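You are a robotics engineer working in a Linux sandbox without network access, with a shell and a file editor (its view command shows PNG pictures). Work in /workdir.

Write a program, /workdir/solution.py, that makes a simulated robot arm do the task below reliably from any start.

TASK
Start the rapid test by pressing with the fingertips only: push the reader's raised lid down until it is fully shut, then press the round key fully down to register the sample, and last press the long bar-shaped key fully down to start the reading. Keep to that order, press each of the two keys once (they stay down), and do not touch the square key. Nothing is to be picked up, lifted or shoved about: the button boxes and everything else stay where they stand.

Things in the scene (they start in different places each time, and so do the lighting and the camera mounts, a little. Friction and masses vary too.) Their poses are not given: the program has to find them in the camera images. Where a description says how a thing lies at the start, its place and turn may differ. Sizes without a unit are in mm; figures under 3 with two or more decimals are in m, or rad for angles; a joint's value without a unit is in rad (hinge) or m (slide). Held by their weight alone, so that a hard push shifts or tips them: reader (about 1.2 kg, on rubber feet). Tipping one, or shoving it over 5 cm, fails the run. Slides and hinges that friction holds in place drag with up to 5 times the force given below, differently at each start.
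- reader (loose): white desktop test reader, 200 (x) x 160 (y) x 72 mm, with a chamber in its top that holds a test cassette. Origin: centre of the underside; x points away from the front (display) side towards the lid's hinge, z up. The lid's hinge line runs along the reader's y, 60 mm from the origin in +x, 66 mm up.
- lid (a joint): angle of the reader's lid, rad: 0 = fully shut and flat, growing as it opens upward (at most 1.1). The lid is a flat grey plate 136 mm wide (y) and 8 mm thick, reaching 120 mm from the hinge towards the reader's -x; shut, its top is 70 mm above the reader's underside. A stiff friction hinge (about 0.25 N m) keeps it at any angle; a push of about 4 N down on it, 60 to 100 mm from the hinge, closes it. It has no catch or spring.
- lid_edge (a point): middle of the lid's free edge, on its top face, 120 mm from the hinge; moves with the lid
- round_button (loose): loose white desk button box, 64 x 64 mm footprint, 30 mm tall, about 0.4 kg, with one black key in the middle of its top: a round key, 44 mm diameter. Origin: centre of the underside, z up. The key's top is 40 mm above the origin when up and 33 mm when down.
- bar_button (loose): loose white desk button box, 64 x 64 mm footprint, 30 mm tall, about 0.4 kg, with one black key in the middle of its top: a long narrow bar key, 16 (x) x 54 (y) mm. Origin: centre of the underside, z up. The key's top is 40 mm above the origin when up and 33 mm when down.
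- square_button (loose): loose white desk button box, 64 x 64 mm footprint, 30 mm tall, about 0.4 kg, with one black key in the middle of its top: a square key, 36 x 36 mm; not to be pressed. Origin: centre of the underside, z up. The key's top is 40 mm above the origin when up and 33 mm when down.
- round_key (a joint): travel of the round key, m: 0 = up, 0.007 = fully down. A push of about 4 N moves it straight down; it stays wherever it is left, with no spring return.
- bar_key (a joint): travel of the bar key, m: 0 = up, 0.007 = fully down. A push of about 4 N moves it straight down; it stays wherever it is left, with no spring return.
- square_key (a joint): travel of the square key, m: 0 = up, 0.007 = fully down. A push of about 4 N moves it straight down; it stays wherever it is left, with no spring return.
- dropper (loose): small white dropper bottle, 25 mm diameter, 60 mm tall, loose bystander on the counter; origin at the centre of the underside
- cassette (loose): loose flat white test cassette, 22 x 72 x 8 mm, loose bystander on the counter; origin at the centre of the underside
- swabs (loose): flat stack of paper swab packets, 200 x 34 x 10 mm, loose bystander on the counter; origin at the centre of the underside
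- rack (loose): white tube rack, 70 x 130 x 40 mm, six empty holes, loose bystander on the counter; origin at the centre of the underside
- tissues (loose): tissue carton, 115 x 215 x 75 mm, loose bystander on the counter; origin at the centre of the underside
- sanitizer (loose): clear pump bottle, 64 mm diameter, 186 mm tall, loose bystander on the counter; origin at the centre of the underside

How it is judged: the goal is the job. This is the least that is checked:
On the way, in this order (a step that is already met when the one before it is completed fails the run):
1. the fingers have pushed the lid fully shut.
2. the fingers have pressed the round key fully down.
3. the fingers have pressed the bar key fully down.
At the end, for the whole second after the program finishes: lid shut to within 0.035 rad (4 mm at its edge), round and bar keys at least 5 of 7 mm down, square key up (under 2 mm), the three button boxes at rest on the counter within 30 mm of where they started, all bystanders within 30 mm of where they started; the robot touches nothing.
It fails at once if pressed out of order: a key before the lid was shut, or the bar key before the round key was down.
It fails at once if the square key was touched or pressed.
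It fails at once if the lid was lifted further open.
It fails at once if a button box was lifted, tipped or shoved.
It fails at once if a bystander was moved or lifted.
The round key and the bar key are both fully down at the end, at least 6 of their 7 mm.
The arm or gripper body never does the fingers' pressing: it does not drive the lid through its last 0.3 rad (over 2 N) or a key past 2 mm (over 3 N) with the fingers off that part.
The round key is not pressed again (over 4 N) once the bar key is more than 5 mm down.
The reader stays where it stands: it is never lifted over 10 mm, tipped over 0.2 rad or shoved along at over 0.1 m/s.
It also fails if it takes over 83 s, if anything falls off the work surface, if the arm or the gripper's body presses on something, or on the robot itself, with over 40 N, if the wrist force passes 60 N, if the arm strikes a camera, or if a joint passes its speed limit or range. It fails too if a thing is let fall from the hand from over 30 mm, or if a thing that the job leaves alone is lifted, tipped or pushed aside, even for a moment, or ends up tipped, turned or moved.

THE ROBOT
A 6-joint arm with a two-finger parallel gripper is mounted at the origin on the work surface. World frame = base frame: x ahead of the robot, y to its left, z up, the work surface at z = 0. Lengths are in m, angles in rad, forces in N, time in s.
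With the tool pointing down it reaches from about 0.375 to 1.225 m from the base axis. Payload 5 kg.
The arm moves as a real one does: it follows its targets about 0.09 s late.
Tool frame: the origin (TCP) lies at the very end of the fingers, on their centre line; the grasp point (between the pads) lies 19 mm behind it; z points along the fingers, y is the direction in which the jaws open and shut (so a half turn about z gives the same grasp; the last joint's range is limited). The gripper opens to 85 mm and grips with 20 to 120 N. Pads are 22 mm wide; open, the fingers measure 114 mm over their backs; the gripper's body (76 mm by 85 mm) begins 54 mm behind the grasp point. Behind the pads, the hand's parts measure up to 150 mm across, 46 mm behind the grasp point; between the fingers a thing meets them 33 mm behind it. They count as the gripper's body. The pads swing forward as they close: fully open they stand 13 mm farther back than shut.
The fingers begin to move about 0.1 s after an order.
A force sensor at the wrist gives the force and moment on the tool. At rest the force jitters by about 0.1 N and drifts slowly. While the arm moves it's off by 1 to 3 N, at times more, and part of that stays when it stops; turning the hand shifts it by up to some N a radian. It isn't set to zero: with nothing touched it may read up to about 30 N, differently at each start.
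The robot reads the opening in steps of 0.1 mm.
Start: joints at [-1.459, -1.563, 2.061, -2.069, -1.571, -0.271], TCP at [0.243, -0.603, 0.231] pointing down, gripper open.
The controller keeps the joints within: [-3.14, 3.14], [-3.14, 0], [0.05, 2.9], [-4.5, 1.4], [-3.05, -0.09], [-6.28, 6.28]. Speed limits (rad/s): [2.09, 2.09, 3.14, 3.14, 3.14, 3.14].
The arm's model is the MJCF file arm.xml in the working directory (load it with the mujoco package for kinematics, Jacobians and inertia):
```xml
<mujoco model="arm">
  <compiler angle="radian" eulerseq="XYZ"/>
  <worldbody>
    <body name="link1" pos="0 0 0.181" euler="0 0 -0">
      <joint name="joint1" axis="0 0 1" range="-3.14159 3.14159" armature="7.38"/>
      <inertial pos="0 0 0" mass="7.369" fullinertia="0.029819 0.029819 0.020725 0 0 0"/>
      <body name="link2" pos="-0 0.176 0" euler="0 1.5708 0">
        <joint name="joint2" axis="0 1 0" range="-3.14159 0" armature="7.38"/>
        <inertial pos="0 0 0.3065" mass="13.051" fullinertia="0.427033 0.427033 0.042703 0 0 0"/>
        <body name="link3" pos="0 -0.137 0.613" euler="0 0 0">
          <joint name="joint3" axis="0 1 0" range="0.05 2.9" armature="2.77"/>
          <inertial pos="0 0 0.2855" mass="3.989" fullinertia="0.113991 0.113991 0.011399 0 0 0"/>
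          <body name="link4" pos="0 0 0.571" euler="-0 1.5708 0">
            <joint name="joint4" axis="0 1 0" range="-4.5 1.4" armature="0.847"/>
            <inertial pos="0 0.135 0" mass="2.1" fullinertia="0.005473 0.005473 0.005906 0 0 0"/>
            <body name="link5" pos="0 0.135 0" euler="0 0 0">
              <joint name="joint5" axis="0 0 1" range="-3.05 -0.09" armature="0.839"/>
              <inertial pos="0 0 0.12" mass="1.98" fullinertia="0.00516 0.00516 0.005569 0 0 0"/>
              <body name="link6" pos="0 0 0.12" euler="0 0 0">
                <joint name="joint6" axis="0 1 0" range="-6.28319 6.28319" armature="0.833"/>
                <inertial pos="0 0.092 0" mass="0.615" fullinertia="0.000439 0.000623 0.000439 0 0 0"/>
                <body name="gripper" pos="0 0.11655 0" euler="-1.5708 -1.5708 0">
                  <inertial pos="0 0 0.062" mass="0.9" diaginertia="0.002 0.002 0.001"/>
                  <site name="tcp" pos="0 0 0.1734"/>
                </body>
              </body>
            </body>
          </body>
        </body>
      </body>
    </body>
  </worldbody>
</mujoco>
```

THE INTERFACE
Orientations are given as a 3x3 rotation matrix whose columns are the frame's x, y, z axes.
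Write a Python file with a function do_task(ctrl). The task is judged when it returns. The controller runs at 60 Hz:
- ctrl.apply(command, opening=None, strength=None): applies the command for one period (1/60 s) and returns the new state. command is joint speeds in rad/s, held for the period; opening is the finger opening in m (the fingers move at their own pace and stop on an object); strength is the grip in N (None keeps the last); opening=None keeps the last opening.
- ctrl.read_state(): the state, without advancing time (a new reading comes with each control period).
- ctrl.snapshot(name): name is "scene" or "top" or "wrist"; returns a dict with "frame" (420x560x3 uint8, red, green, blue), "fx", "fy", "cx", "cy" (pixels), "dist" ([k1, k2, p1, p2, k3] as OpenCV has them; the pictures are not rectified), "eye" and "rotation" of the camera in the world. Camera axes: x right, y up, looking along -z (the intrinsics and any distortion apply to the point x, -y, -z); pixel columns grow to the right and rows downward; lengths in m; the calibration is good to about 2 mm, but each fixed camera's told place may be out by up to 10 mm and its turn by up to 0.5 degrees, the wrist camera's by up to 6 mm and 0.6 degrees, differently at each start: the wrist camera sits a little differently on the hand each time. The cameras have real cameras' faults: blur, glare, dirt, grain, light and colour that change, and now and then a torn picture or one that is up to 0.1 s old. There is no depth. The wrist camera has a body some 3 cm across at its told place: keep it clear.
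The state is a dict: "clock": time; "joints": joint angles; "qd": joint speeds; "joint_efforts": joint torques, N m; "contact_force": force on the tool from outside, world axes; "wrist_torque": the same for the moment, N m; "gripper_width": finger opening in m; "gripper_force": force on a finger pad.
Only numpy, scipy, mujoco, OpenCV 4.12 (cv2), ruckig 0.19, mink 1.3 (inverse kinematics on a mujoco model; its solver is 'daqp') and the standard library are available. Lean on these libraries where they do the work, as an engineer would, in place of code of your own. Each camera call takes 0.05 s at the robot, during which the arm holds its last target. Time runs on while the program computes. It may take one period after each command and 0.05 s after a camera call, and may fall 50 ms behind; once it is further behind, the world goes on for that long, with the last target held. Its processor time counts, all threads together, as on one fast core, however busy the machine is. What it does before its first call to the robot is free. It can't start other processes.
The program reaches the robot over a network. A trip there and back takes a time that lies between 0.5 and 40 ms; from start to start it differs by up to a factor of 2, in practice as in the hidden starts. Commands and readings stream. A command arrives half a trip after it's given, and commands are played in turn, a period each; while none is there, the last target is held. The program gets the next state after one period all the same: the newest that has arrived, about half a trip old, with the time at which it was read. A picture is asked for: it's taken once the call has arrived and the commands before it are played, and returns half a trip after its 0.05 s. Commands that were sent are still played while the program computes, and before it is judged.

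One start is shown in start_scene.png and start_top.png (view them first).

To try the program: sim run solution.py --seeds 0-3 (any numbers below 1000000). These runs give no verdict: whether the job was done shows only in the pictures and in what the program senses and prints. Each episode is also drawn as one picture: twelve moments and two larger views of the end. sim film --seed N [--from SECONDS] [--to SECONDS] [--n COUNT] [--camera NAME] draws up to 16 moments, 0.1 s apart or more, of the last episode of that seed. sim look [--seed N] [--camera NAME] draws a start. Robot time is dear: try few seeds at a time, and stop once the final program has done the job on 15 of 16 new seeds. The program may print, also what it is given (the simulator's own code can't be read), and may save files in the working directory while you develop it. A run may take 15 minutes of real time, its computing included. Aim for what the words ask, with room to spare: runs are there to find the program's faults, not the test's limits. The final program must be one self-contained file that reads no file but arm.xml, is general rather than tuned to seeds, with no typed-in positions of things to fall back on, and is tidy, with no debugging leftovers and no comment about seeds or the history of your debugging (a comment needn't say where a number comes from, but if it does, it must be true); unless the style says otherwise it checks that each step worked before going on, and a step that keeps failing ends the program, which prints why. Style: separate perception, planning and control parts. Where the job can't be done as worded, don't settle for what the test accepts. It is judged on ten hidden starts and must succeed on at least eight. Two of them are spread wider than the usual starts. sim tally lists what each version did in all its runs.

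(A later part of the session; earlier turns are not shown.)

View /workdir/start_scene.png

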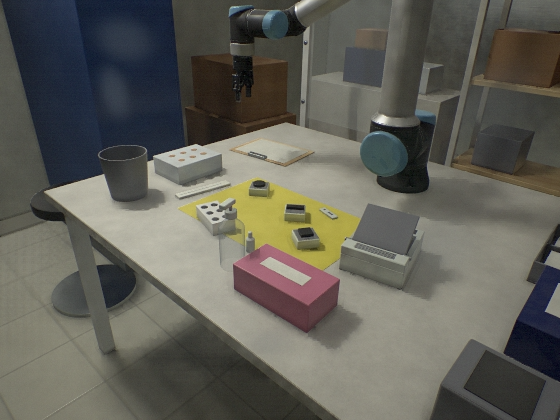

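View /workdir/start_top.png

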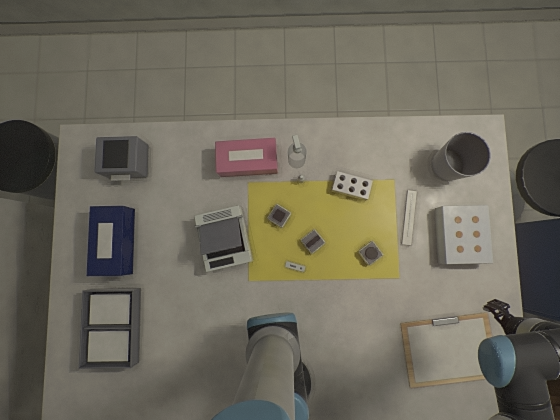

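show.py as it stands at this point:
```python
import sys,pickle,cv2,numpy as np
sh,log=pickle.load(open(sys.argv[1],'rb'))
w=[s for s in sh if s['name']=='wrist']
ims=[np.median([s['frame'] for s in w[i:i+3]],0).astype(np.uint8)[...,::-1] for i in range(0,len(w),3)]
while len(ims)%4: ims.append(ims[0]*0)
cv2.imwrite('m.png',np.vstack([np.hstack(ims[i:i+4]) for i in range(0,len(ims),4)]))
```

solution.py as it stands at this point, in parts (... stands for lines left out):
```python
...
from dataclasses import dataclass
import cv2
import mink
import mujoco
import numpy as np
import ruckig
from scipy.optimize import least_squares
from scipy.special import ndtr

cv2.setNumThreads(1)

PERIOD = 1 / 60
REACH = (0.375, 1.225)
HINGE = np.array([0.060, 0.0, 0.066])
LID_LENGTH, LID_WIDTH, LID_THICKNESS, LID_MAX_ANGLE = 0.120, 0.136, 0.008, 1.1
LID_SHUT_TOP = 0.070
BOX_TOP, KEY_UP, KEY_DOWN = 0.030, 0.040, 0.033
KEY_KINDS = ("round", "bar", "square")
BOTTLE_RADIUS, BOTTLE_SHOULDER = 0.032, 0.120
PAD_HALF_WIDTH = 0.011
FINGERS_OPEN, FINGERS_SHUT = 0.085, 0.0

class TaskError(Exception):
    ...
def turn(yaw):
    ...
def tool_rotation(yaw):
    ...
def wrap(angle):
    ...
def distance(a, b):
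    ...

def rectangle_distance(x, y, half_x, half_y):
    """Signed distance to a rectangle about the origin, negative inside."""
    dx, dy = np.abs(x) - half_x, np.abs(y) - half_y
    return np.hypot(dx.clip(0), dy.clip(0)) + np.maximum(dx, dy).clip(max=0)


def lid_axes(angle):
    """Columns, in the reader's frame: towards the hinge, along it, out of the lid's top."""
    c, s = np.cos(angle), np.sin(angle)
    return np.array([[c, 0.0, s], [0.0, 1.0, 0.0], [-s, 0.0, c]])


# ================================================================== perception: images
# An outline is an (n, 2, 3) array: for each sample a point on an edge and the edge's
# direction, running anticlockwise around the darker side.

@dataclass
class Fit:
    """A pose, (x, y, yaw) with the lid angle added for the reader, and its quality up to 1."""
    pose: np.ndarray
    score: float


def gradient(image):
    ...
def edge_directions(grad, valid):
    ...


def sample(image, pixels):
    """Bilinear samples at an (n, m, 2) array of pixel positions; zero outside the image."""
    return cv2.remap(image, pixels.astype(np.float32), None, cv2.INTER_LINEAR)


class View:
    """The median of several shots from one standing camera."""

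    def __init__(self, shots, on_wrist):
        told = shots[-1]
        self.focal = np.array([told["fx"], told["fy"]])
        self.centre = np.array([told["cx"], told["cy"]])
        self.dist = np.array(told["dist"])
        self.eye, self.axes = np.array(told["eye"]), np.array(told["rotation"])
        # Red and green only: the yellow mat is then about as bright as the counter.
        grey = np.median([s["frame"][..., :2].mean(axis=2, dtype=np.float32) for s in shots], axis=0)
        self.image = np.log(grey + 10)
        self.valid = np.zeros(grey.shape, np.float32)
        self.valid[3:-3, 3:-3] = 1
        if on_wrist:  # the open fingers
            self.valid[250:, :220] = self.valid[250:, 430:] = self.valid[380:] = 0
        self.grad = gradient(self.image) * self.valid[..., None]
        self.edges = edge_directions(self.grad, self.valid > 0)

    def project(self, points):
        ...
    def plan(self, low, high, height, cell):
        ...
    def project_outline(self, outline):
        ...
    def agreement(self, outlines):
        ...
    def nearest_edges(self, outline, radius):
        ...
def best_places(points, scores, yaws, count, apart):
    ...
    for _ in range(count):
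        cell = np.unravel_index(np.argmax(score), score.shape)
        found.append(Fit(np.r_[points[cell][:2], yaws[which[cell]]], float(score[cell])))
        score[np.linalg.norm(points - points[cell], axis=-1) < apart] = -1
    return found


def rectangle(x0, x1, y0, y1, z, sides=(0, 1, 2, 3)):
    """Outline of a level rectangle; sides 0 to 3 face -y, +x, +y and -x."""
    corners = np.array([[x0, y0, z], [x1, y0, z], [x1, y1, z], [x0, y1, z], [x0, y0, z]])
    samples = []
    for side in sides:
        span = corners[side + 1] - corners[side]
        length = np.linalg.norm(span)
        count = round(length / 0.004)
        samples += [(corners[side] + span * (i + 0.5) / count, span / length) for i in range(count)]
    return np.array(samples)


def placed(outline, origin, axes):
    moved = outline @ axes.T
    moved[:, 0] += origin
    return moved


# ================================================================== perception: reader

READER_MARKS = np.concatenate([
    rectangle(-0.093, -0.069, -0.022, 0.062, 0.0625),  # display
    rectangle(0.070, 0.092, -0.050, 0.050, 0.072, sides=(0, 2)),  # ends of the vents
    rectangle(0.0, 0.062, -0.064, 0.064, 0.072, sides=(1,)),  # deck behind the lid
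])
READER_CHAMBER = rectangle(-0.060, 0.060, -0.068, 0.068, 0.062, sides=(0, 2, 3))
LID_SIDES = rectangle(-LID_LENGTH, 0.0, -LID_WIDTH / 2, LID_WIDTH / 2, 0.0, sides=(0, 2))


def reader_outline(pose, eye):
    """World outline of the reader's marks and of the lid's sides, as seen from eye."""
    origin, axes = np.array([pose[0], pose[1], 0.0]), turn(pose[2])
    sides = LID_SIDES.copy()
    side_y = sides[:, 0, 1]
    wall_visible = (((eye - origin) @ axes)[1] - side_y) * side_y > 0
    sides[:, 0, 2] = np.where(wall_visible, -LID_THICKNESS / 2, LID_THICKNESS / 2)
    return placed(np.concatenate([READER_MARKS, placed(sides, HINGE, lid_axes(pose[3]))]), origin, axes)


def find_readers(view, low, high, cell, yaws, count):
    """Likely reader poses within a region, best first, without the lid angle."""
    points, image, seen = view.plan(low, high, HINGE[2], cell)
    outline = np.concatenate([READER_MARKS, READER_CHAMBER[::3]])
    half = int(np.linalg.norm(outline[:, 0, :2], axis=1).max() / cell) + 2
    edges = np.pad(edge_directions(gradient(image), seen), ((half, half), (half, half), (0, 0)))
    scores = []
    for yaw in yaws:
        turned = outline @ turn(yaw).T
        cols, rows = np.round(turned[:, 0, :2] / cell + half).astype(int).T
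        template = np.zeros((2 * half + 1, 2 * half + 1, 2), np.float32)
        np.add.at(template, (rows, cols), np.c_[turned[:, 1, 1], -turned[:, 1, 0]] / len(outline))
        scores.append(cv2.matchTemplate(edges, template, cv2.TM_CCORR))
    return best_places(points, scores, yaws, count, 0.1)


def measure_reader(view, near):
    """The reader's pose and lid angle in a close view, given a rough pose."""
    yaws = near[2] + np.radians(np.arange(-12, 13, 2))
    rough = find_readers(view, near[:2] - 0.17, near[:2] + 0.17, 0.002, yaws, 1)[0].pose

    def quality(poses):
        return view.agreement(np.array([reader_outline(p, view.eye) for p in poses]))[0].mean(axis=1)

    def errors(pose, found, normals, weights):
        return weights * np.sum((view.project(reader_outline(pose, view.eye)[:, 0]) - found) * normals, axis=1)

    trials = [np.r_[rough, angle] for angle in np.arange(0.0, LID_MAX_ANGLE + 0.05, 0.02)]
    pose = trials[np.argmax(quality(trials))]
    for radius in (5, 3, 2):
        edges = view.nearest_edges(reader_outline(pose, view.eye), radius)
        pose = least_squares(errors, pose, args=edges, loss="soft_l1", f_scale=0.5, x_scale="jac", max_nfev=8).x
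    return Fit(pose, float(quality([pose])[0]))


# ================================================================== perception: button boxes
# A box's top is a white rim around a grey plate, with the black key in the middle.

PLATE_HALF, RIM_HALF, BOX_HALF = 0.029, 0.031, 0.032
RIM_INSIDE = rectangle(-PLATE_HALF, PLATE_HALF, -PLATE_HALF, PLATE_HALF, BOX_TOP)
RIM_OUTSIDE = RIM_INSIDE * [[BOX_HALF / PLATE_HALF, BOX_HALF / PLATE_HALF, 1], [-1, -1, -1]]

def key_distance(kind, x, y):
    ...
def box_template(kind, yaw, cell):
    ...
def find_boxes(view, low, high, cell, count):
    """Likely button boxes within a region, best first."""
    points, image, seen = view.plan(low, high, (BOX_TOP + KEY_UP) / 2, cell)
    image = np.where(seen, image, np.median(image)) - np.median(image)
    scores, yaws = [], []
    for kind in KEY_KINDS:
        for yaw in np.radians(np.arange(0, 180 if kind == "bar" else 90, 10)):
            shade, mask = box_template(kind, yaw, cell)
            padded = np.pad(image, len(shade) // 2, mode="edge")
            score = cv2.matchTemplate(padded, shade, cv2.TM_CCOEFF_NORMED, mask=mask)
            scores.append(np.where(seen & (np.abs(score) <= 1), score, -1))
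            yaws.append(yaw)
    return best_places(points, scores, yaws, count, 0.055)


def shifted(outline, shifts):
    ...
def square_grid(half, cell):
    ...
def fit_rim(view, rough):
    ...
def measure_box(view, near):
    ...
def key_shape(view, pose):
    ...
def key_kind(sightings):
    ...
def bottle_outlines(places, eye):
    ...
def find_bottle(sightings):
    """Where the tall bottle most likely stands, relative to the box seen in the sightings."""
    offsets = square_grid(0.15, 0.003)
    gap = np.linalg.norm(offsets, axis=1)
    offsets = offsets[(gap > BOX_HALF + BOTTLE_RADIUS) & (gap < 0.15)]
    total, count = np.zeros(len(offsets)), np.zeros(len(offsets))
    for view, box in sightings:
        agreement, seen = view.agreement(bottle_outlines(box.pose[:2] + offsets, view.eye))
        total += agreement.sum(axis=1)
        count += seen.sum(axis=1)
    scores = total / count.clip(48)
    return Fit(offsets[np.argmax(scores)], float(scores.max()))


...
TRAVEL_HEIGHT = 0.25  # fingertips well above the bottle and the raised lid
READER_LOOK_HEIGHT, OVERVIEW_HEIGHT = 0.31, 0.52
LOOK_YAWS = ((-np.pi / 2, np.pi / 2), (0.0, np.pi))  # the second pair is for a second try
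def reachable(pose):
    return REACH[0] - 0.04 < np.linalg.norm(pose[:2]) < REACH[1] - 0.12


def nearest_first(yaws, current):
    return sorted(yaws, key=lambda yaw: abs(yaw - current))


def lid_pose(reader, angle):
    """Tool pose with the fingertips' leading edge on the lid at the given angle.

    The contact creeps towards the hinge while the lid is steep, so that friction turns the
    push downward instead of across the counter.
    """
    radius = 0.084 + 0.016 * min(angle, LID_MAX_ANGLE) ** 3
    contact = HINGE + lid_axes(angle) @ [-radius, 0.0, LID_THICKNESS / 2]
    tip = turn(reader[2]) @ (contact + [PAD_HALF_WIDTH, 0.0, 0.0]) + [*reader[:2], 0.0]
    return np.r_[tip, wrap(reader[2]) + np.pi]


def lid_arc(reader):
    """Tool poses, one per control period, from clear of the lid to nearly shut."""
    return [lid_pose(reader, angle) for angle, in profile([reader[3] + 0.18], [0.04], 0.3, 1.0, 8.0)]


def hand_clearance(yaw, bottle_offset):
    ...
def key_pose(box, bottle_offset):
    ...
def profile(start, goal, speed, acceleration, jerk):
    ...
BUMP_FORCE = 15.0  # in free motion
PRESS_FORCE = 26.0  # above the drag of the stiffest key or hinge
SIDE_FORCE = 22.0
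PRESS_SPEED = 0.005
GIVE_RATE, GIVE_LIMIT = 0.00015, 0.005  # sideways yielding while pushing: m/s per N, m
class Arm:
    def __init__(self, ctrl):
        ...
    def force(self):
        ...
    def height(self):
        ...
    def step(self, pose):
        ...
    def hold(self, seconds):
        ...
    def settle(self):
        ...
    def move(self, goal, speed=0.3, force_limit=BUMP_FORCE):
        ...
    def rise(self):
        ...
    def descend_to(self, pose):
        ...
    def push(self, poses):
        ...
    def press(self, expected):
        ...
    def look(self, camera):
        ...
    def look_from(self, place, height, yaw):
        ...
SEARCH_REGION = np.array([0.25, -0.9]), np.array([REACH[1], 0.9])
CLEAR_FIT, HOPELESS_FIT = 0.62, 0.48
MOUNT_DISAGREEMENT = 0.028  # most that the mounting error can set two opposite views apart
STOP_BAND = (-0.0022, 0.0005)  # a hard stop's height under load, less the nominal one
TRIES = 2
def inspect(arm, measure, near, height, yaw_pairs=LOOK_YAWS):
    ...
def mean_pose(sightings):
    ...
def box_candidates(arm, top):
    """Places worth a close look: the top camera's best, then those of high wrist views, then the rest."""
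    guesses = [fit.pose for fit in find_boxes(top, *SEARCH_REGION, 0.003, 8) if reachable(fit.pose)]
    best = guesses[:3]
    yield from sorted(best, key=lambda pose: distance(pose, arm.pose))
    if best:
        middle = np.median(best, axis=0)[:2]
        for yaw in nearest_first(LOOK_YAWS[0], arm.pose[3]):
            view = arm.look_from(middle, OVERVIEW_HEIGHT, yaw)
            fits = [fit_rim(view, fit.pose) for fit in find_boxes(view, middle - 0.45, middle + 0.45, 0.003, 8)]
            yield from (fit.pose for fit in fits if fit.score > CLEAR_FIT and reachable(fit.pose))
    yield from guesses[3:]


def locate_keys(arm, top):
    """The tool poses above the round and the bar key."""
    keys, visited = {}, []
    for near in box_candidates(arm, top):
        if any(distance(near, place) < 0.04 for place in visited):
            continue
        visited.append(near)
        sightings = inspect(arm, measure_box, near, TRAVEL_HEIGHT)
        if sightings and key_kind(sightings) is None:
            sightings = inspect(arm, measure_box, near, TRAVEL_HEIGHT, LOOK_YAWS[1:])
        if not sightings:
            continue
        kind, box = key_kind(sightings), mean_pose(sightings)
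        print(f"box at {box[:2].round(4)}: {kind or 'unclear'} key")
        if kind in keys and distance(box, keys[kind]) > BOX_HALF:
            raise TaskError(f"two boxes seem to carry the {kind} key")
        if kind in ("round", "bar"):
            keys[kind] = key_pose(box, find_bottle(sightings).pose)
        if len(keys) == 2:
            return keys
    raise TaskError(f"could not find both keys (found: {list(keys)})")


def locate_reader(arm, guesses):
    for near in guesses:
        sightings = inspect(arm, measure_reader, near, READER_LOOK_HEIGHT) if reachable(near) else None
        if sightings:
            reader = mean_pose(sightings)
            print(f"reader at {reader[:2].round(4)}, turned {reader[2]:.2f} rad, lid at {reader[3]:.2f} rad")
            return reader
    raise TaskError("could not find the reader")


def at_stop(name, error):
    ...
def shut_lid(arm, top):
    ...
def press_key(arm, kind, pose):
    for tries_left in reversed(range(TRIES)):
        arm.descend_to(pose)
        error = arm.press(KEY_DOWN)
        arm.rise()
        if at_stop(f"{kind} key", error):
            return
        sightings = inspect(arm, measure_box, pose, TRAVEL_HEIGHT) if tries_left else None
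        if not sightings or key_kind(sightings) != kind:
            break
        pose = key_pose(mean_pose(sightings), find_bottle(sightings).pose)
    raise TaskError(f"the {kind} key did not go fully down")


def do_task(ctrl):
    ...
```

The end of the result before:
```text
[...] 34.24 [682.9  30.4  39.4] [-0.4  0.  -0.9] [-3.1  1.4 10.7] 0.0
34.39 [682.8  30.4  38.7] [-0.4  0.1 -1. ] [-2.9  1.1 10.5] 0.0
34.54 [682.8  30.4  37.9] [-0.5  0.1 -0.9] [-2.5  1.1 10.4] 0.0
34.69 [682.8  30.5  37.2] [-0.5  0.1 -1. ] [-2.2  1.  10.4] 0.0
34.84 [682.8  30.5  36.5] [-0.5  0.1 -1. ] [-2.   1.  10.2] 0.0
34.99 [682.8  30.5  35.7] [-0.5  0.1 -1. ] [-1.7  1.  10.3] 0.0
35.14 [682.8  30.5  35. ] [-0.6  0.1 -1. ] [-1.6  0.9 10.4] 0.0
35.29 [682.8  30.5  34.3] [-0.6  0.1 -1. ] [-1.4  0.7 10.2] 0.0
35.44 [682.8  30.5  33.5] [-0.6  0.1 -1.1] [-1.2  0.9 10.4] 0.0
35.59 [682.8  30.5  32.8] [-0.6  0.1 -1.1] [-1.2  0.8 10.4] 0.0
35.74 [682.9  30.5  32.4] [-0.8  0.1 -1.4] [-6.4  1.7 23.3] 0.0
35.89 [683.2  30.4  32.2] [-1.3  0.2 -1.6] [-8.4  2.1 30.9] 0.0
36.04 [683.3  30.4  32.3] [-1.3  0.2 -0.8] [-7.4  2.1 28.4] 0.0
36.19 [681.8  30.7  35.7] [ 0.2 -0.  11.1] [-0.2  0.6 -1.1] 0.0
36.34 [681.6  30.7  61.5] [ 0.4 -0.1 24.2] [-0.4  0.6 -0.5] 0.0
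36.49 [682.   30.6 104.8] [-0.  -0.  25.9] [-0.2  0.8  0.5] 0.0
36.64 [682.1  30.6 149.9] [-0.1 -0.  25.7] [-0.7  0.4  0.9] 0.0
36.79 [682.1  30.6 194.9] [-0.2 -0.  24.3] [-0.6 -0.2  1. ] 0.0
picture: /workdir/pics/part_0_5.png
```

```bash
cd /workdir; python - <<'E'
s=open('solution.py').read()
old=s[s.index("def locate_keys"):s.index("def locate_reader")]
new='''def identify_box(arm, near):
    """The kind of key on the box near a place and the tool pose above it, or None."""
    for first_pair in range(len(LOOK_YAWS)):
        sightings = inspect(arm, measure_box, near, TRAVEL_HEIGHT, LOOK_YAWS[first_pair:])
        if not sightings:
            break
        kind, box = key_kind(sightings), mean_pose(sightings)
        print(f"box at {box[:2].round(4)}: {kind or 'unclear'} key")
        if kind:
            return kind, key_pose(box, find_bottle(sightings).pose)
    return None, None


def locate_keys(arm, top):
    """The tool poses above the keys, by kind; looks until it has the round key and the bar."""
    keys, visited = {}, []
    for near in box_candidates(arm, top):
        if any(distance(near, place) < 0.04 for place in visited):
            continue
        visited.append(near)
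        kind, pose = identify_box(arm, near)
        if kind is None:
            continue
        if kind in keys and distance(pose, keys[kind]) > BOX_HALF:
            raise TaskError(f"two boxes seem to carry the {kind} key")
        keys[kind] = pose
        if "round" in keys and "bar" in keys:
            return keys
    raise TaskError(f"could not find both the round and the bar key (found: {list(keys)})")


'''
s=s.replace(old,new).replace("and the tool pose above it, or None.","and the tool pose above it, or twice None.")
s=s.replace('''        sightings = inspect(arm, measure_box, pose, TRAVEL_HEIGHT) if tries_left else None
        if not sightings or key_kind(sightings) != kind:
            break
        pose = key_pose(mean_pose(sightings), find_bottle(sightings).pose)
''','''        if tries_left:
            seen, pose = identify_box(arm, pose)
            if seen != kind:
                break
''')
open('solution.py','w').write(s)
E
cat solution.py rec.txt > dev.py; cat dev.py > dev2.py; cat >> dev2.py <<'E'
_fb=find_boxes
def find_boxes(view,low,high,cell,count):
    r=_fb(view,low,high,cell,count)
    if view.eye[2]>1: return r[:1]+r[3:]
    return r
E
sim run dev2.py --seeds 38 | grep -v key_shape; for s in 26 18; do sim run dev.py --seeds $s; done
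```

```text
seed 38: ran (22.7 s, 2.72 s of it while the program computed)
  peaks (forces smoothed over 0.04 s; joint_speed as a share of its limit): {'wrist_N': 2.42, 'joint_speed': 0.51}
  printed:
        measure_box ([0.5915, -0.1015, 1.5708], 0.15)
        measure_box ([0.4275, 0.0755, 0.1745], 0.74)
        measure_box ([0.43, 0.071, 0.2269], 0.71)
    box at [0.4288 0.0733]: bar key
        find_bottle ([0.006, -0.144], 0.23)
        measure_box ([0.7495, 0.289, 1.3265], 0.26)
        measure_box ([0.4515, -0.096, 0.6458], 0.81)
        measure_box ([0.451, -0.092, 0.6458], 0.82)
    box at [ 0.4513 -0.094 ]: square key
        find_bottle ([-0.027, -0.147], 0.21)
    stopped: could not find both the round and the bar key (found: ['bar', 'square'])
    data/r04_1959.pkl
seed 38 drawn, picture: /workdir/pics/film_8_38.png
1 run
seed 26: ran (28.17 s, 2.4 s of it while the program computed)
  peaks (forces smoothed over 0.04 s; joint_speed as a share of its limit): {'wrist_N': 13.14, 'joint_speed': 0.51}
  printed:
        measure_box ([0.4295, -0.353, 1.3963], 0.94)
        measure_box ([0.424, -0.3625, 1.3963], 0.93)
        key_shape [0.81 0.06]
        key_shape [0.87 0.12]
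    box at [ 0.4268 -0.3577]: square key
        find_bottle ([0.102, -0.108], 0.34)
        measure_box ([0.4945, -0.0505, 1.2741], 0.92)
        measure_box ([0.499, -0.042, 1.2741], 0.94)
        key_shape [0.83 0.94]
        key_shape [0.92 0.97]
    box at [ 0.4968 -0.0462]: bar key
        find_bottle ([0.075, 0.072], 0.36)
        measure_box ([0.582, 0.0415, 1.3963], 0.93)
        measure_box ([0.5765, 0.032, 1.3963], 0.92)
        key_shape [0.03 0.06]
        key_shape [0.07 0.08]
    box at [0.5792 0.0368]: round key
        find_bottle ([-0.066, -0.081], 0.38)
        measure_reader ([0.4933, 0.2202, 0.4573, -0.0771], 0.77)
        measure_reader ([0.4982, 0.2305, 0.4559, 0.7232], 0.85)
    reader at [0.4958 0.2254], turned 0.46 rad, lid at 0.32 rad
    stopped: unexpected contact at [0.494 0.224 0.119]
    data/r05_904.pkl
seed 26 drawn, picture: /workdir/pics/film_9_26.png
1 run
seed 18: ran (49.78 s, 1.74 s of it while the program computed)
  peaks (forces smoothed over 0.04 s; joint_speed as a share of its limit): {'wrist_N': 35.7, 'joint_speed': 0.59}
  printed:
        measure_box ([0.5815, -0.255, 0.9774], 0.91)
        measure_box ([0.5825, -0.2605, 0.9425], 0.9)
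        key_shape [0.91 0.97]
        key_shape [0.82 0.9 ]
    box at [ 0.582  -0.2577]: bar key
        find_bottle ([0.108, 0.087], 0.31)
        measure_box ([0.455, -0.1125, 0.5236], 0.94)
        measure_box ([0.4525, -0.1055, 0.5236], 0.93)
        key_shape [0.81 0.03]
        key_shape [0.72 0.  ]
    box at [ 0.4538 -0.109 ]: square key
        find_bottle ([-0.078, -0.054], 0.18)
        measure_box ([0.6725, 0.1285, 1.2741], 0.96)
        measure_box ([0.674, 0.122, 1.2741], 0.93)
        key_shape [0.09 0.09]
        key_shape [0.02 0.09]
    box at [0.6732 0.1253]: round key
        find_bottle ([-0.033, 0.087], 0.23)
        measure_reader ([0.513, 0.2257, -0.5354, 0.7948], 0.82)
        measure_reader ([0.5105, 0.2324, -0.5321, 0.7963], 0.86)
    reader at [0.5117 0.2291], turned -0.53 rad, lid at 0.80 rad
    lid: stopped -0.5 mm from its nominal height when down
    round key: stopped -0.7 mm from its nominal height when down
    bar key: stopped -0.8 mm from its nominal height when down
    done: lid shut, round key and bar key down
    data/r06_882.pkl
seed 18 drawn, picture: /workdir/pics/film_10_18.png
1 run
```

```bash
cd /workdir; python show.py data/r04_1959.pkl; mv m.png m0.png; cat > t3.py <<'E'
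from solution import *
import pickle
sh,log=pickle.load(open('data/r05_904.pkl','rb'))
T=[]
for j in (7,8):
    v=View(sh[3*j:3*j+3],True); f=measure_reader(v,np.array([.495,.225,.45]))
    print([round(float(v.agreement(reader_outline(np.r_[f.pose[:3],a],v.eye)[None])[0][0,len(READER_MARKS):].mean()),2) for a in np.arange(0,1.15,.05)])
    im=cv2.resize(np.ascontiguousarray(sh[3*j]['frame'][...,::-1]),None,fx=1.8,fy=1.8)
    for p in v.project(reader_outline(f.pose,v.eye)[:,0]): cv2.circle(im,tuple((p*1.8+.9).astype(int)),1,(0,255,0))
    T.append(im)
cv2.imwrite('m.png',np.hstack(T))
E
python t3.py
```

View /workdir/m.png

View /workdir/m0.png

```text
[0.54, 0.51, 0.47, 0.47, 0.47, 0.47, 0.48, 0.51, 0.51, 0.53, 0.55, 0.58, 0.62, 0.67, 0.8, 0.87, 0.79, 0.53, 0.39, 0.33, 0.31, 0.32, 0.31]
[0.51, 0.43, 0.43, 0.42, 0.43, 0.44, 0.46, 0.47, 0.45, 0.46, 0.48, 0.5, 0.54, 0.63, 0.76, 0.76, 0.54, 0.4, 0.36, 0.34, 0.33, 0.29, 0.27]
```

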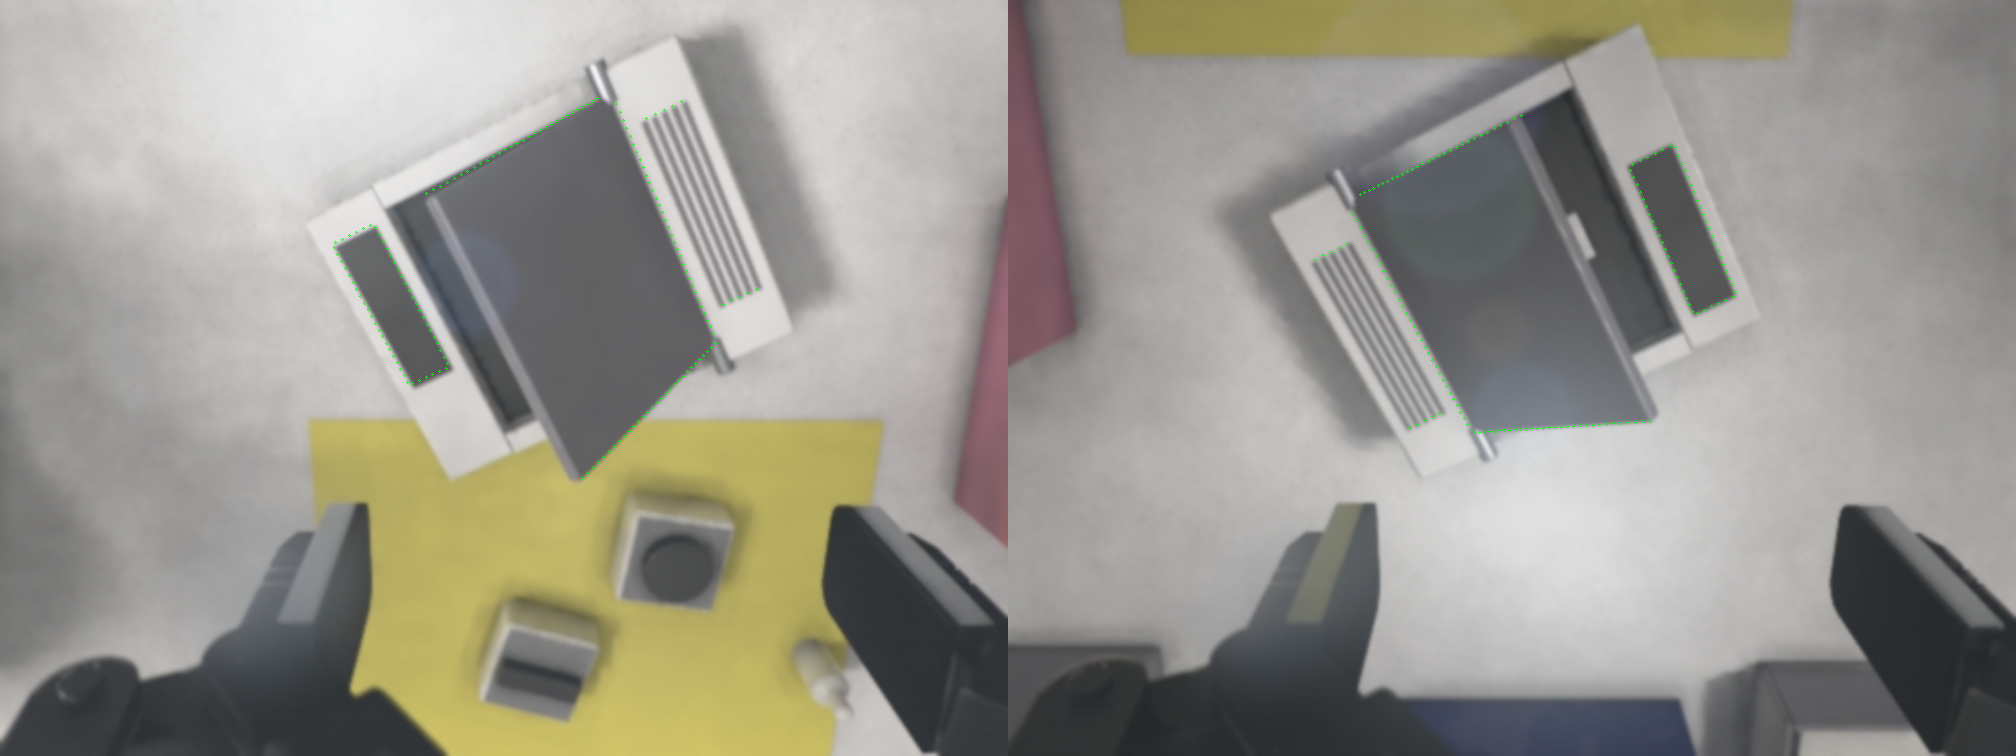

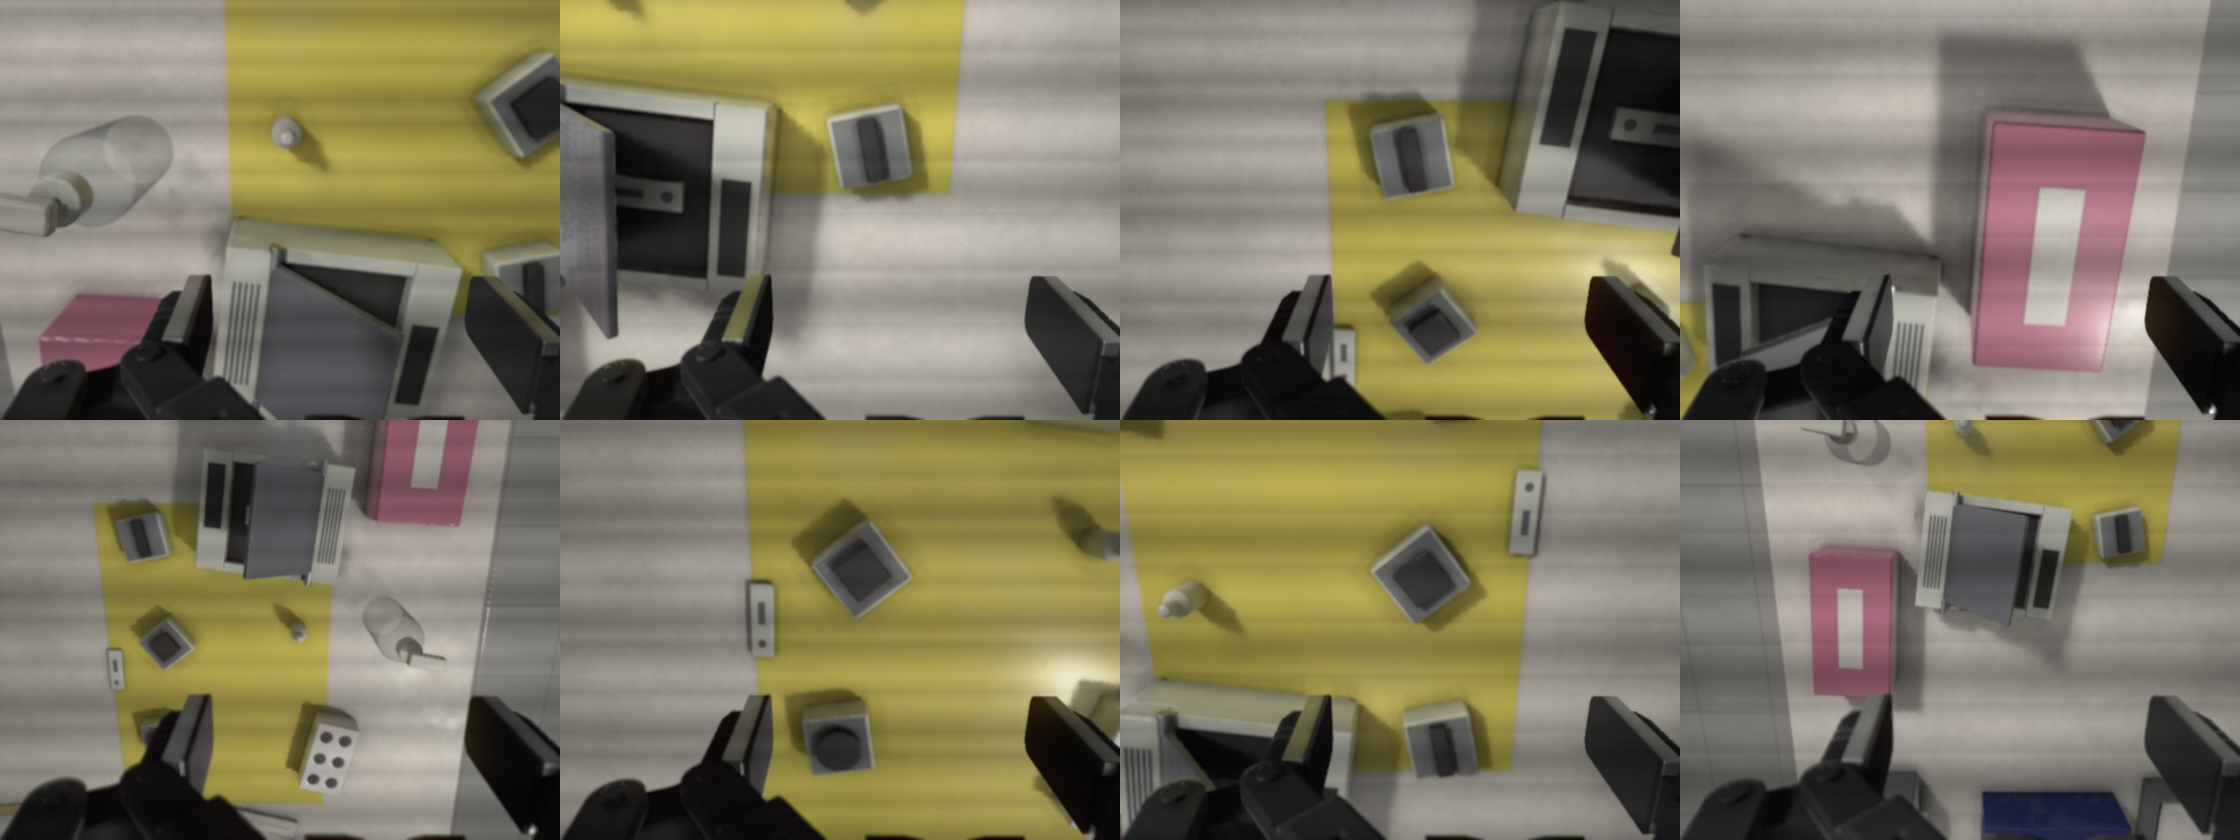

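```bash
cd /workdir; python - <<'E'
s=open('solution.py').read()
def rep(a,b):
    global s
    assert s.count(a)==1,a
    s=s.replace(a,b)
rep('''class View:
''','''def without_flicker(image):
    """Remove level bands from a log image: the row-to-row change that its whole width shares."""
    change = np.diff(cv2.GaussianBlur(image, (0, 0), 1.0), axis=0, prepend=image[:1])
    strips = np.array([np.median(strip, axis=1) for strip in np.array_split(change, 3, axis=1)])
    shared = strips.min(axis=0).clip(min=0) + strips.max(axis=0).clip(max=0)
    return image - np.cumsum(shared)[:, None]


class View:
''')
rep("self.image = np.log(grey + 10)","self.image = without_flicker(np.log(grey + 10))")
rep('''    def errors(pose, found, normals, weights):
        return weights * np.sum((view.project(reader_outline(pose, view.eye)[:, 0]) - found) * normals, axis=1)

    trials = [np.r_[rough, angle] for angle in np.arange(0.0, LID_MAX_ANGLE + 0.05, 0.02)]
    pose = trials[np.argmax(quality(trials))]
    for radius in (5, 3, 2):
        edges = view.nearest_edges(reader_outline(pose, view.eye), radius)
        pose = least_squares(errors, pose, args=edges, loss="soft_l1", f_scale=0.5, x_scale="jac", max_nfev=8).x
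    return Fit(pose, float(quality([pose])[0]))
''','''    body = fit_outline(view, lambda p: placed(READER_MARKS, [p[0], p[1], 0.0], turn(p[2])), rough, (5, 3))
    trials = [np.r_[body, angle] for angle in np.arange(0.0, LID_MAX_ANGLE + 0.05, 0.02)]
    pose = fit_outline(view, lambda p: reader_outline(p, view.eye), trials[np.argmax(quality(trials))], (3, 2))
    return Fit(pose, float(quality([pose])[0]))
''')
rep('''def rectangle(x0''','''def fit_outline(view, outline_at, pose, radii):
    """Pull outline_at(pose) onto the nearest edges, once for each search radius in pixels."""
    def errors(trial, found, normals, weights):
        return weights * np.sum((view.project(outline_at(trial)[:, 0]) - found) * normals, axis=1)

    for radius in radii:
        edges = view.nearest_edges(outline_at(pose), radius)
        pose = least_squares(errors, pose, args=edges, loss="soft_l1", f_scale=0.5, x_scale="jac", max_nfev=8).x
    return pose


def rectangle(x0''')
rep('''from clear of the lid to nearly shut."""''','''from beyond the lid's widest opening to nearly shut."""''')
rep("profile([reader[3] + 0.18]","profile([LID_MAX_ANGLE + 0.15]")
rep(s[s.index("    best = guesses[:3]"):s.index("    yield from guesses[3:]")],'''    yield from sorted(guesses[:3], key=lambda pose: distance(pose, arm.pose))
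    for place in overview_places(guesses[0]) if guesses else []:
        view = arm.look_from(place, OVERVIEW_HEIGHT, nearest_first(LOOK_YAWS[0], arm.pose[3])[0])
        fits = [fit_rim(view, fit.pose) for fit in find_boxes(view, place - 0.42, place + 0.42, 0.003, 6)]
        yield from (fit.pose for fit in fits if fit.score > CLEAR_FIT and reachable(fit.pose))
''')
rep('''def lid_pose(''','''def overview_places(box):
    """Places for overlapping high views of the counter around and to both sides of a box."""
    places = [box[:2] + [0.0, shift] for shift in (0.0, -0.27, 0.27)]
    return [place for place in places if reachable(place)]


def lid_pose(''')
open('solution.py','w').write(s)
E
cat > t4.py <<'E'
import sys,glob,pickle
from solution import *
np.set_printoptions(precision=3,suppress=True)
for f in sys.argv[1:]:
    sh,log=pickle.load(open(f,'rb')); print(f)
    top=View(sh[:3],False)
    R=find_readers(top,*SEARCH_REGION,.004,np.radians(np.arange(-180,180,5)),1)[0]
    print('  top',[round(b.score,2) for b in find_boxes(top,*SEARCH_REGION,.003,5)])
    for j in range(3,len(sh),3):
        v=View(sh[j:j+3],True); h=v.eye[2]-.143
        near=v.eye[:2]-(v.axes@[-.0197,.0305,0])[:2]-0.045*v.axes[:2,1]
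        if abs(h-.31)<.01:
            print('  R',[ (r.pose,round(r.score,2)) for r in [measure_reader(v,R.pose+d) for d in ([0,0,0],[.011,.005,.017])]])
        elif h<.3:
            b=measure_box(v,near); print('  B',b.pose,round(b.score,2),np.array(key_shape(v,b.pose)))
        else: print('  O',[(b.pose,round(b.score,2)) for b in [fit_rim(v,x.pose) for x in find_boxes(v,near-.42,near+.42,.003,6)]])
E
OMP_NUM_THREADS=1 python t4.py data/r0*.pkl
```

```text
data/r00.pkl
  top [0.95, 0.92, 0.92, 0.8, 0.77]
  B [ 0.439 -0.347  2.199] 0.82 [0.732 0.839]
  B [ 0.392 -0.226 -0.052] 0.9 [0.756 0.124]
  B [0.624 0.087 0.122] 0.9 [0.002 0.073]
  R [(array([0.537, 0.243, 0.24 , 0.799]), 0.88), (array([0.537, 0.243, 0.24 , 0.799]), 0.88)]
  B [ 0.44  -0.347  2.164] 0.86 [0.825 0.922]
  B [ 0.393 -0.227 -0.052] 0.92 [0.868 0.046]
  B [0.626 0.085 0.122] 0.92 [-0.002  0.098]
  R [(array([0.539, 0.242, 0.238, 0.811]), 0.9), (array([0.539, 0.242, 0.238, 0.812]), 0.9)]
data/r01_369.pkl
  top [0.96, 0.93, 0.93, 0.85, 0.82]
  B [ 0.474 -0.2    2.618] 0.89 [0.83  0.922]
  B [ 0.477 -0.188  2.618] 0.87 [0.815 0.908]
  B [ 0.64  -0.095  1.117] 0.85 [0.731 0.015]
  B [ 0.638 -0.107  1.152] 0.9 [0.716 0.052]
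  B [0.681 0.024 1.047] 0.89 [-0.073  0.033]
  B [0.684 0.037 1.047] 0.86 [-0.038  0.045]
  R [(array([ 0.57 ,  0.212, -0.137,  0.479]), 0.85), (array([ 0.57 ,  0.212, -0.137,  0.479]), 0.85)]
  R [(array([ 0.567,  0.202, -0.144,  0.47 ]), 0.82), (array([ 0.567,  0.202, -0.144,  0.469]), 0.82)]
data/r02_361.pkl
  top [0.93, 0.91, 0.89, 0.86, 0.84]
  B [ 0.428 -0.319  0.401] 0.9 [0.859 0.92 ]
  B [ 0.415 -0.32   0.401] 0.89 [0.809 0.882]
  B [ 0.692 -0.149  1.222] 0.93 [-0.008  0.022]
  B [ 0.705 -0.148  1.222] 0.92 [0.061 0.065]
  R [(array([0.554, 0.365, 0.148, 0.68 ]), 0.86), (array([0.554, 0.365, 0.148, 0.679]), 0.86)]
  R [(array([ 0.541,  0.363,  0.151, -0.048]), 0.78), (array([ 0.541,  0.363,  0.151, -0.048]), 0.78)]
data/r03_1239.pkl
  top [0.93, 0.93, 0.91, 0.84, 0.82]
  B [ 0.455 -0.231  0.279] 0.94 [0.083 0.191]
  B [ 0.462 -0.239  0.244] 0.9 [0.109 0.173]
  B [ 0.453 -0.115  1.047] 0.87 [0.736 0.076]
  B [ 0.447 -0.109  1.047] 0.89 [0.706 0.003]
  B [ 0.586 -0.153  2.391] 0.85 [0.812 0.827]
  B [ 0.593 -0.159  2.391] 0.84 [0.848 0.904]
  R [(array([ 0.58 ,  0.135, -0.899,  0.494]), 0.88), (array([ 0.58 ,  0.135, -0.899,  0.493]), 0.88)]
  R [(array([ 0.572,  0.144, -0.9  ,  0.505]), 0.88), (array([ 0.572,  0.144, -0.9  ,  0.506]), 0.88)]
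data/r04_1959.pkl
  top [0.95, 0.94, 0.93, 0.87, 0.85]
  B [ 0.633 -0.065  0.698] 0.18 [0.288 0.568]
  B [0.428 0.075 0.227] 0.81 [0.883 0.953]
  B [0.43  0.071 0.227] 0.81 [0.842 0.926]
  B [ 0.748  0.277 -0.157] 0.32 [0.728 0.897]
  O [(array([ 0.45 , -0.097,  0.698]), 0.84), (array([0.43 , 0.073, 0.175]), 0.73), (array([ 0.646, -0.059,  0.855]), 0.2), (array([ 0.654, -0.293,  2.862]), 0.31), (array([ 0.724, -0.209,  1.326]), 0.33), (array([ 0.838, -0.101,  1.239]), 0.33)]
  B [ 0.452 -0.097  0.646] 0.9 [0.836 0.081]
  B [ 0.451 -0.092  0.646] 0.88 [0.746 0.15 ]
  O [(array([0.428, 0.077, 0.227]), 0.67), (array([ 0.744,  0.246, -0.052]), 0.49), (array([ 0.886, -0.031,  1.344]), 0.18), (array([ 0.451, -0.056,  0.716]), 0.25), (array([ 0.752,  0.138, -0.105]), 0.3), (array([1.003, 0.133, 1.571]), 0.25)]
data/r05_904.pkl
  top [0.95, 0.95, 0.92, 0.84, 0.81]
  B [ 0.43  -0.353  1.396] 0.95 [0.815 0.057]
  B [ 0.424 -0.362  1.396] 0.93 [0.878 0.13 ]
  B [ 0.494 -0.05   1.274] 0.92 [0.834 0.933]
  B [ 0.499 -0.042  1.274] 0.94 [0.921 0.97 ]
  B [0.582 0.041 1.396] 0.92 [0.021 0.056]
  B [0.576 0.032 1.396] 0.92 [0.074 0.083]
  R [(array([0.493, 0.221, 0.457, 0.749]), 0.83), (array([0.493, 0.221, 0.457, 0.749]), 0.83)]
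  R [(array([0.498, 0.231, 0.455, 0.724]), 0.85), (array([0.498, 0.231, 0.456, 0.724]), 0.85)]
data/r06_882.pkl
  top [0.95, 0.94, 0.91, 0.84, 0.83]
  B [ 0.582 -0.255  0.977] 0.91 [0.907 0.969]
  B [ 0.582 -0.261  0.942] 0.91 [0.825 0.908]
  B [ 0.455 -0.113  0.524] 0.93 [0.808 0.039]
  B [ 0.453 -0.106  0.524] 0.93 [0.722 0.007]
  B [0.673 0.128 1.274] 0.96 [0.08 0.08]
  B [0.674 0.123 1.274] 0.94 [0.04  0.077]
  R [(array([ 0.513,  0.226, -0.536,  0.795]), 0.83), (array([ 0.513,  0.226, -0.536,  0.796]), 0.83)]
  R [(array([ 0.51 ,  0.232, -0.532,  0.796]), 0.86), (array([ 0.51 ,  0.232, -0.532,  0.796]), 0.86)]
```

```bash
cd /workdir; python - <<'E'
s=open('solution.py').read()
def rep(a,b):
    global s
    assert s.count(a)==1,a
    s=s.replace(a,b)
rep(s[s.index("LID_SIDES ="):s.index("def find_readers")],'''

def reader_outline(pose):
    return placed(READER_MARKS, [pose[0], pose[1], 0.0], turn(pose[2]))


''')
rep("best first, without the lid angle.","best first.")
rep(s[s.index("def measure_reader"):s.index("# ================================================================== perception: button")],'''def measure_reader(view, near):
    """The reader in a close view, given a rough pose."""
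    yaws = near[2] + np.radians(np.arange(-12, 13, 2))
    rough = find_readers(view, near[:2] - 0.17, near[:2] + 0.17, 0.002, yaws, 1)[0].pose
    pose = fit_outline(view, reader_outline, rough, (5, 3, 2))
    return Fit(pose, float(view.agreement(reader_outline(pose)[None])[0].mean()))


''')
rep('"""A pose, (x, y, yaw) with the lid angle added for the reader, and its quality up to 1."""','"""A pose on the counter, (x, y, yaw), and how well it fits the picture, up to 1."""')
rep(", lid at {reader[3]:.2f} rad","")
rep("LID_LENGTH, LID_WIDTH, LID_THICKNESS, LID_MAX_ANGLE = 0.120, 0.136, 0.008, 1.1\nLID_SHUT_TOP = 0.070","LID_THICKNESS, LID_SHUT_TOP, LID_MAX_ANGLE = 0.008, 0.070, 1.1")
la=s[s.index("def lid_axes"):s.index("# ================================================================== perception: images")]
rep(la,"")
rep("def lid_pose(",la+"def lid_pose(")
rep('''def placed(outline, origin, axes):
    moved = outline @ axes.T
    moved[:, 0] += origin
    return moved


''','')
rep('''    return placed(READER_MARKS, [pose[0], pose[1], 0.0], turn(pose[2]))
''','''    outline = READER_MARKS @ turn(pose[2]).T
    outline[:, 0, :2] += pose[:2]
    return outline
''')
rep('''from beyond the lid's widest opening to nearly shut."""''','''from beyond the lid's widest opening to nearly shut.

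    The sweep meets the lid wherever it stands, so its angle need not be measured.
    """''')
rep('''    """Where the tall bottle most likely stands, relative to the box seen in the sightings."""''','''    """The likeliest offset (x, y) of the tall bottle from the box seen in the sightings.

    With no bottle near, this is some harmless false match that only turns the hand.
    """''')
rep("    return Fit(offsets[np.argmax(scores)], float(scores.max()))","    return offsets[np.argmax(scores)]")
rep("find_bottle(sightings).pose","find_bottle(sightings)")
open('solution.py','w').write(s)
E
sed -i "s/for _n in ('measure_box','measure_reader','find_bottle'): _spy(_n,_f)/for _n in ('measure_box','measure_reader'): _spy(_n,_f)/" rec.txt
OMP_NUM_THREADS=1 python t4.py data/r0*.pkl | grep ' R '; cat solution.py rec.txt > dev.py; (cat dev.py; tail -5 dev2.py) > dev3.py; sim run dev3.py --seeds 38 | grep -v key_shape; sim run dev.py --seeds 26
```

```text
  R [(array([0.537, 0.243, 0.239]), 0.9), (array([0.537, 0.243, 0.239]), 0.9)]
  R [(array([0.539, 0.242, 0.239]), 0.9), (array([0.539, 0.242, 0.239]), 0.9)]
  R [(array([ 0.57 ,  0.213, -0.138]), 0.91), (array([ 0.57 ,  0.213, -0.138]), 0.91)]
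  R [(array([ 0.567,  0.202, -0.139]), 0.9), (array([ 0.567,  0.202, -0.139]), 0.9)]
  R [(array([0.554, 0.365, 0.149]), 0.9), (array([0.554, 0.365, 0.149]), 0.9)]
  R [(array([0.541, 0.363, 0.149]), 0.9), (array([0.541, 0.363, 0.149]), 0.9)]
  R [(array([ 0.579,  0.135, -0.902]), 0.95), (array([ 0.579,  0.135, -0.902]), 0.95)]
  R [(array([ 0.572,  0.144, -0.901]), 0.92), (array([ 0.572,  0.144, -0.902]), 0.92)]
  R [(array([0.493, 0.22 , 0.455]), 0.91), (array([0.493, 0.22 , 0.455]), 0.91)]
  R [(array([0.498, 0.231, 0.456]), 0.91), (array([0.498, 0.231, 0.456]), 0.91)]
  R [(array([ 0.513,  0.226, -0.535]), 0.9), (array([ 0.513,  0.226, -0.535]), 0.9)]
  R [(array([ 0.511,  0.233, -0.534]), 0.88), (array([ 0.511,  0.233, -0.534]), 0.88)]
seed 38: ran (56.73 s, 3.17 s of it while the program computed)
  peaks (forces smoothed over 0.04 s; joint_speed as a share of its limit): {'wrist_N': 35.01, 'joint_speed': 0.51}
  printed:
        measure_box ([0.633, -0.0655, 0.6981], 0.17)
        measure_box ([0.4275, 0.076, 0.2269], 0.81)
        measure_box ([0.43, 0.071, 0.2269], 0.8)
    box at [0.4288 0.0735]: bar key
        measure_box ([0.7485, 0.277, -0.1571], 0.32)
        measure_box ([0.4525, -0.0975, 0.6458], 0.91)
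        measure_box ([0.451, -0.0915, 0.6458], 0.88)
    box at [ 0.4518 -0.0945]: square key
        measure_box ([0.432, -0.265, 0.1222], 0.92)
        measure_box ([0.4335, -0.2685, 0.1222], 0.91)
    box at [ 0.4328 -0.2667]: round key
        measure_reader ([0.6195, 0.1019, -0.1237], 0.92)
        measure_reader ([0.6172, 0.1075, -0.1229], 0.9)
    reader at [0.6184 0.1047], turned -0.12 rad
    lid: stopped -0.5 mm from its nominal height when down
    round key: stopped -0.7 mm from its nominal height when down
    bar key: stopped -0.6 mm from its nominal height when down
    done: lid shut, round key and bar key down
    data/r07_1959.pkl
seed 38 drawn, picture: /workdir/pics/film_11_38.png
1 run
seed 26: ran (50.18 s, 2.43 s of it while the program computed)
  peaks (forces smoothed over 0.04 s; joint_speed as a share of its limit): {'wrist_N': 35.85, 'joint_speed': 0.54}
  printed:
        measure_box ([0.4295, -0.353, 1.3963], 0.94)
        measure_box ([0.424, -0.3625, 1.3963], 0.93)
        key_shape [0.81 0.06]
        key_shape [0.87 0.12]
    box at [ 0.4268 -0.3577]: square key
        measure_box ([0.4945, -0.0505, 1.2741], 0.92)
        measure_box ([0.499, -0.042, 1.2741], 0.94)
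        key_shape [0.83 0.94]
        key_shape [0.92 0.97]
    box at [ 0.4968 -0.0462]: bar key
        measure_box ([0.582, 0.0415, 1.3963], 0.93)
        measure_box ([0.5775, 0.032, 1.4486], 0.92)
        key_shape [0.03 0.06]
        key_shape [0.04 0.08]
    box at [0.5797 0.0368]: round key
        measure_reader ([0.4932, 0.2204, 0.4546], 0.91)
        measure_reader ([0.4981, 0.2308, 0.4559], 0.91)
    reader at [0.4957 0.2256], turned 0.46 rad
    lid: stopped -0.5 mm from its nominal height when down
    round key: stopped -0.7 mm from its nominal height when down
    bar key: stopped -0.7 mm from its nominal height when down
    done: lid shut, round key and bar key down
    data/r08_904.pkl
seed 26 drawn, picture: /workdir/pics/film_12_26.png
1 run
```

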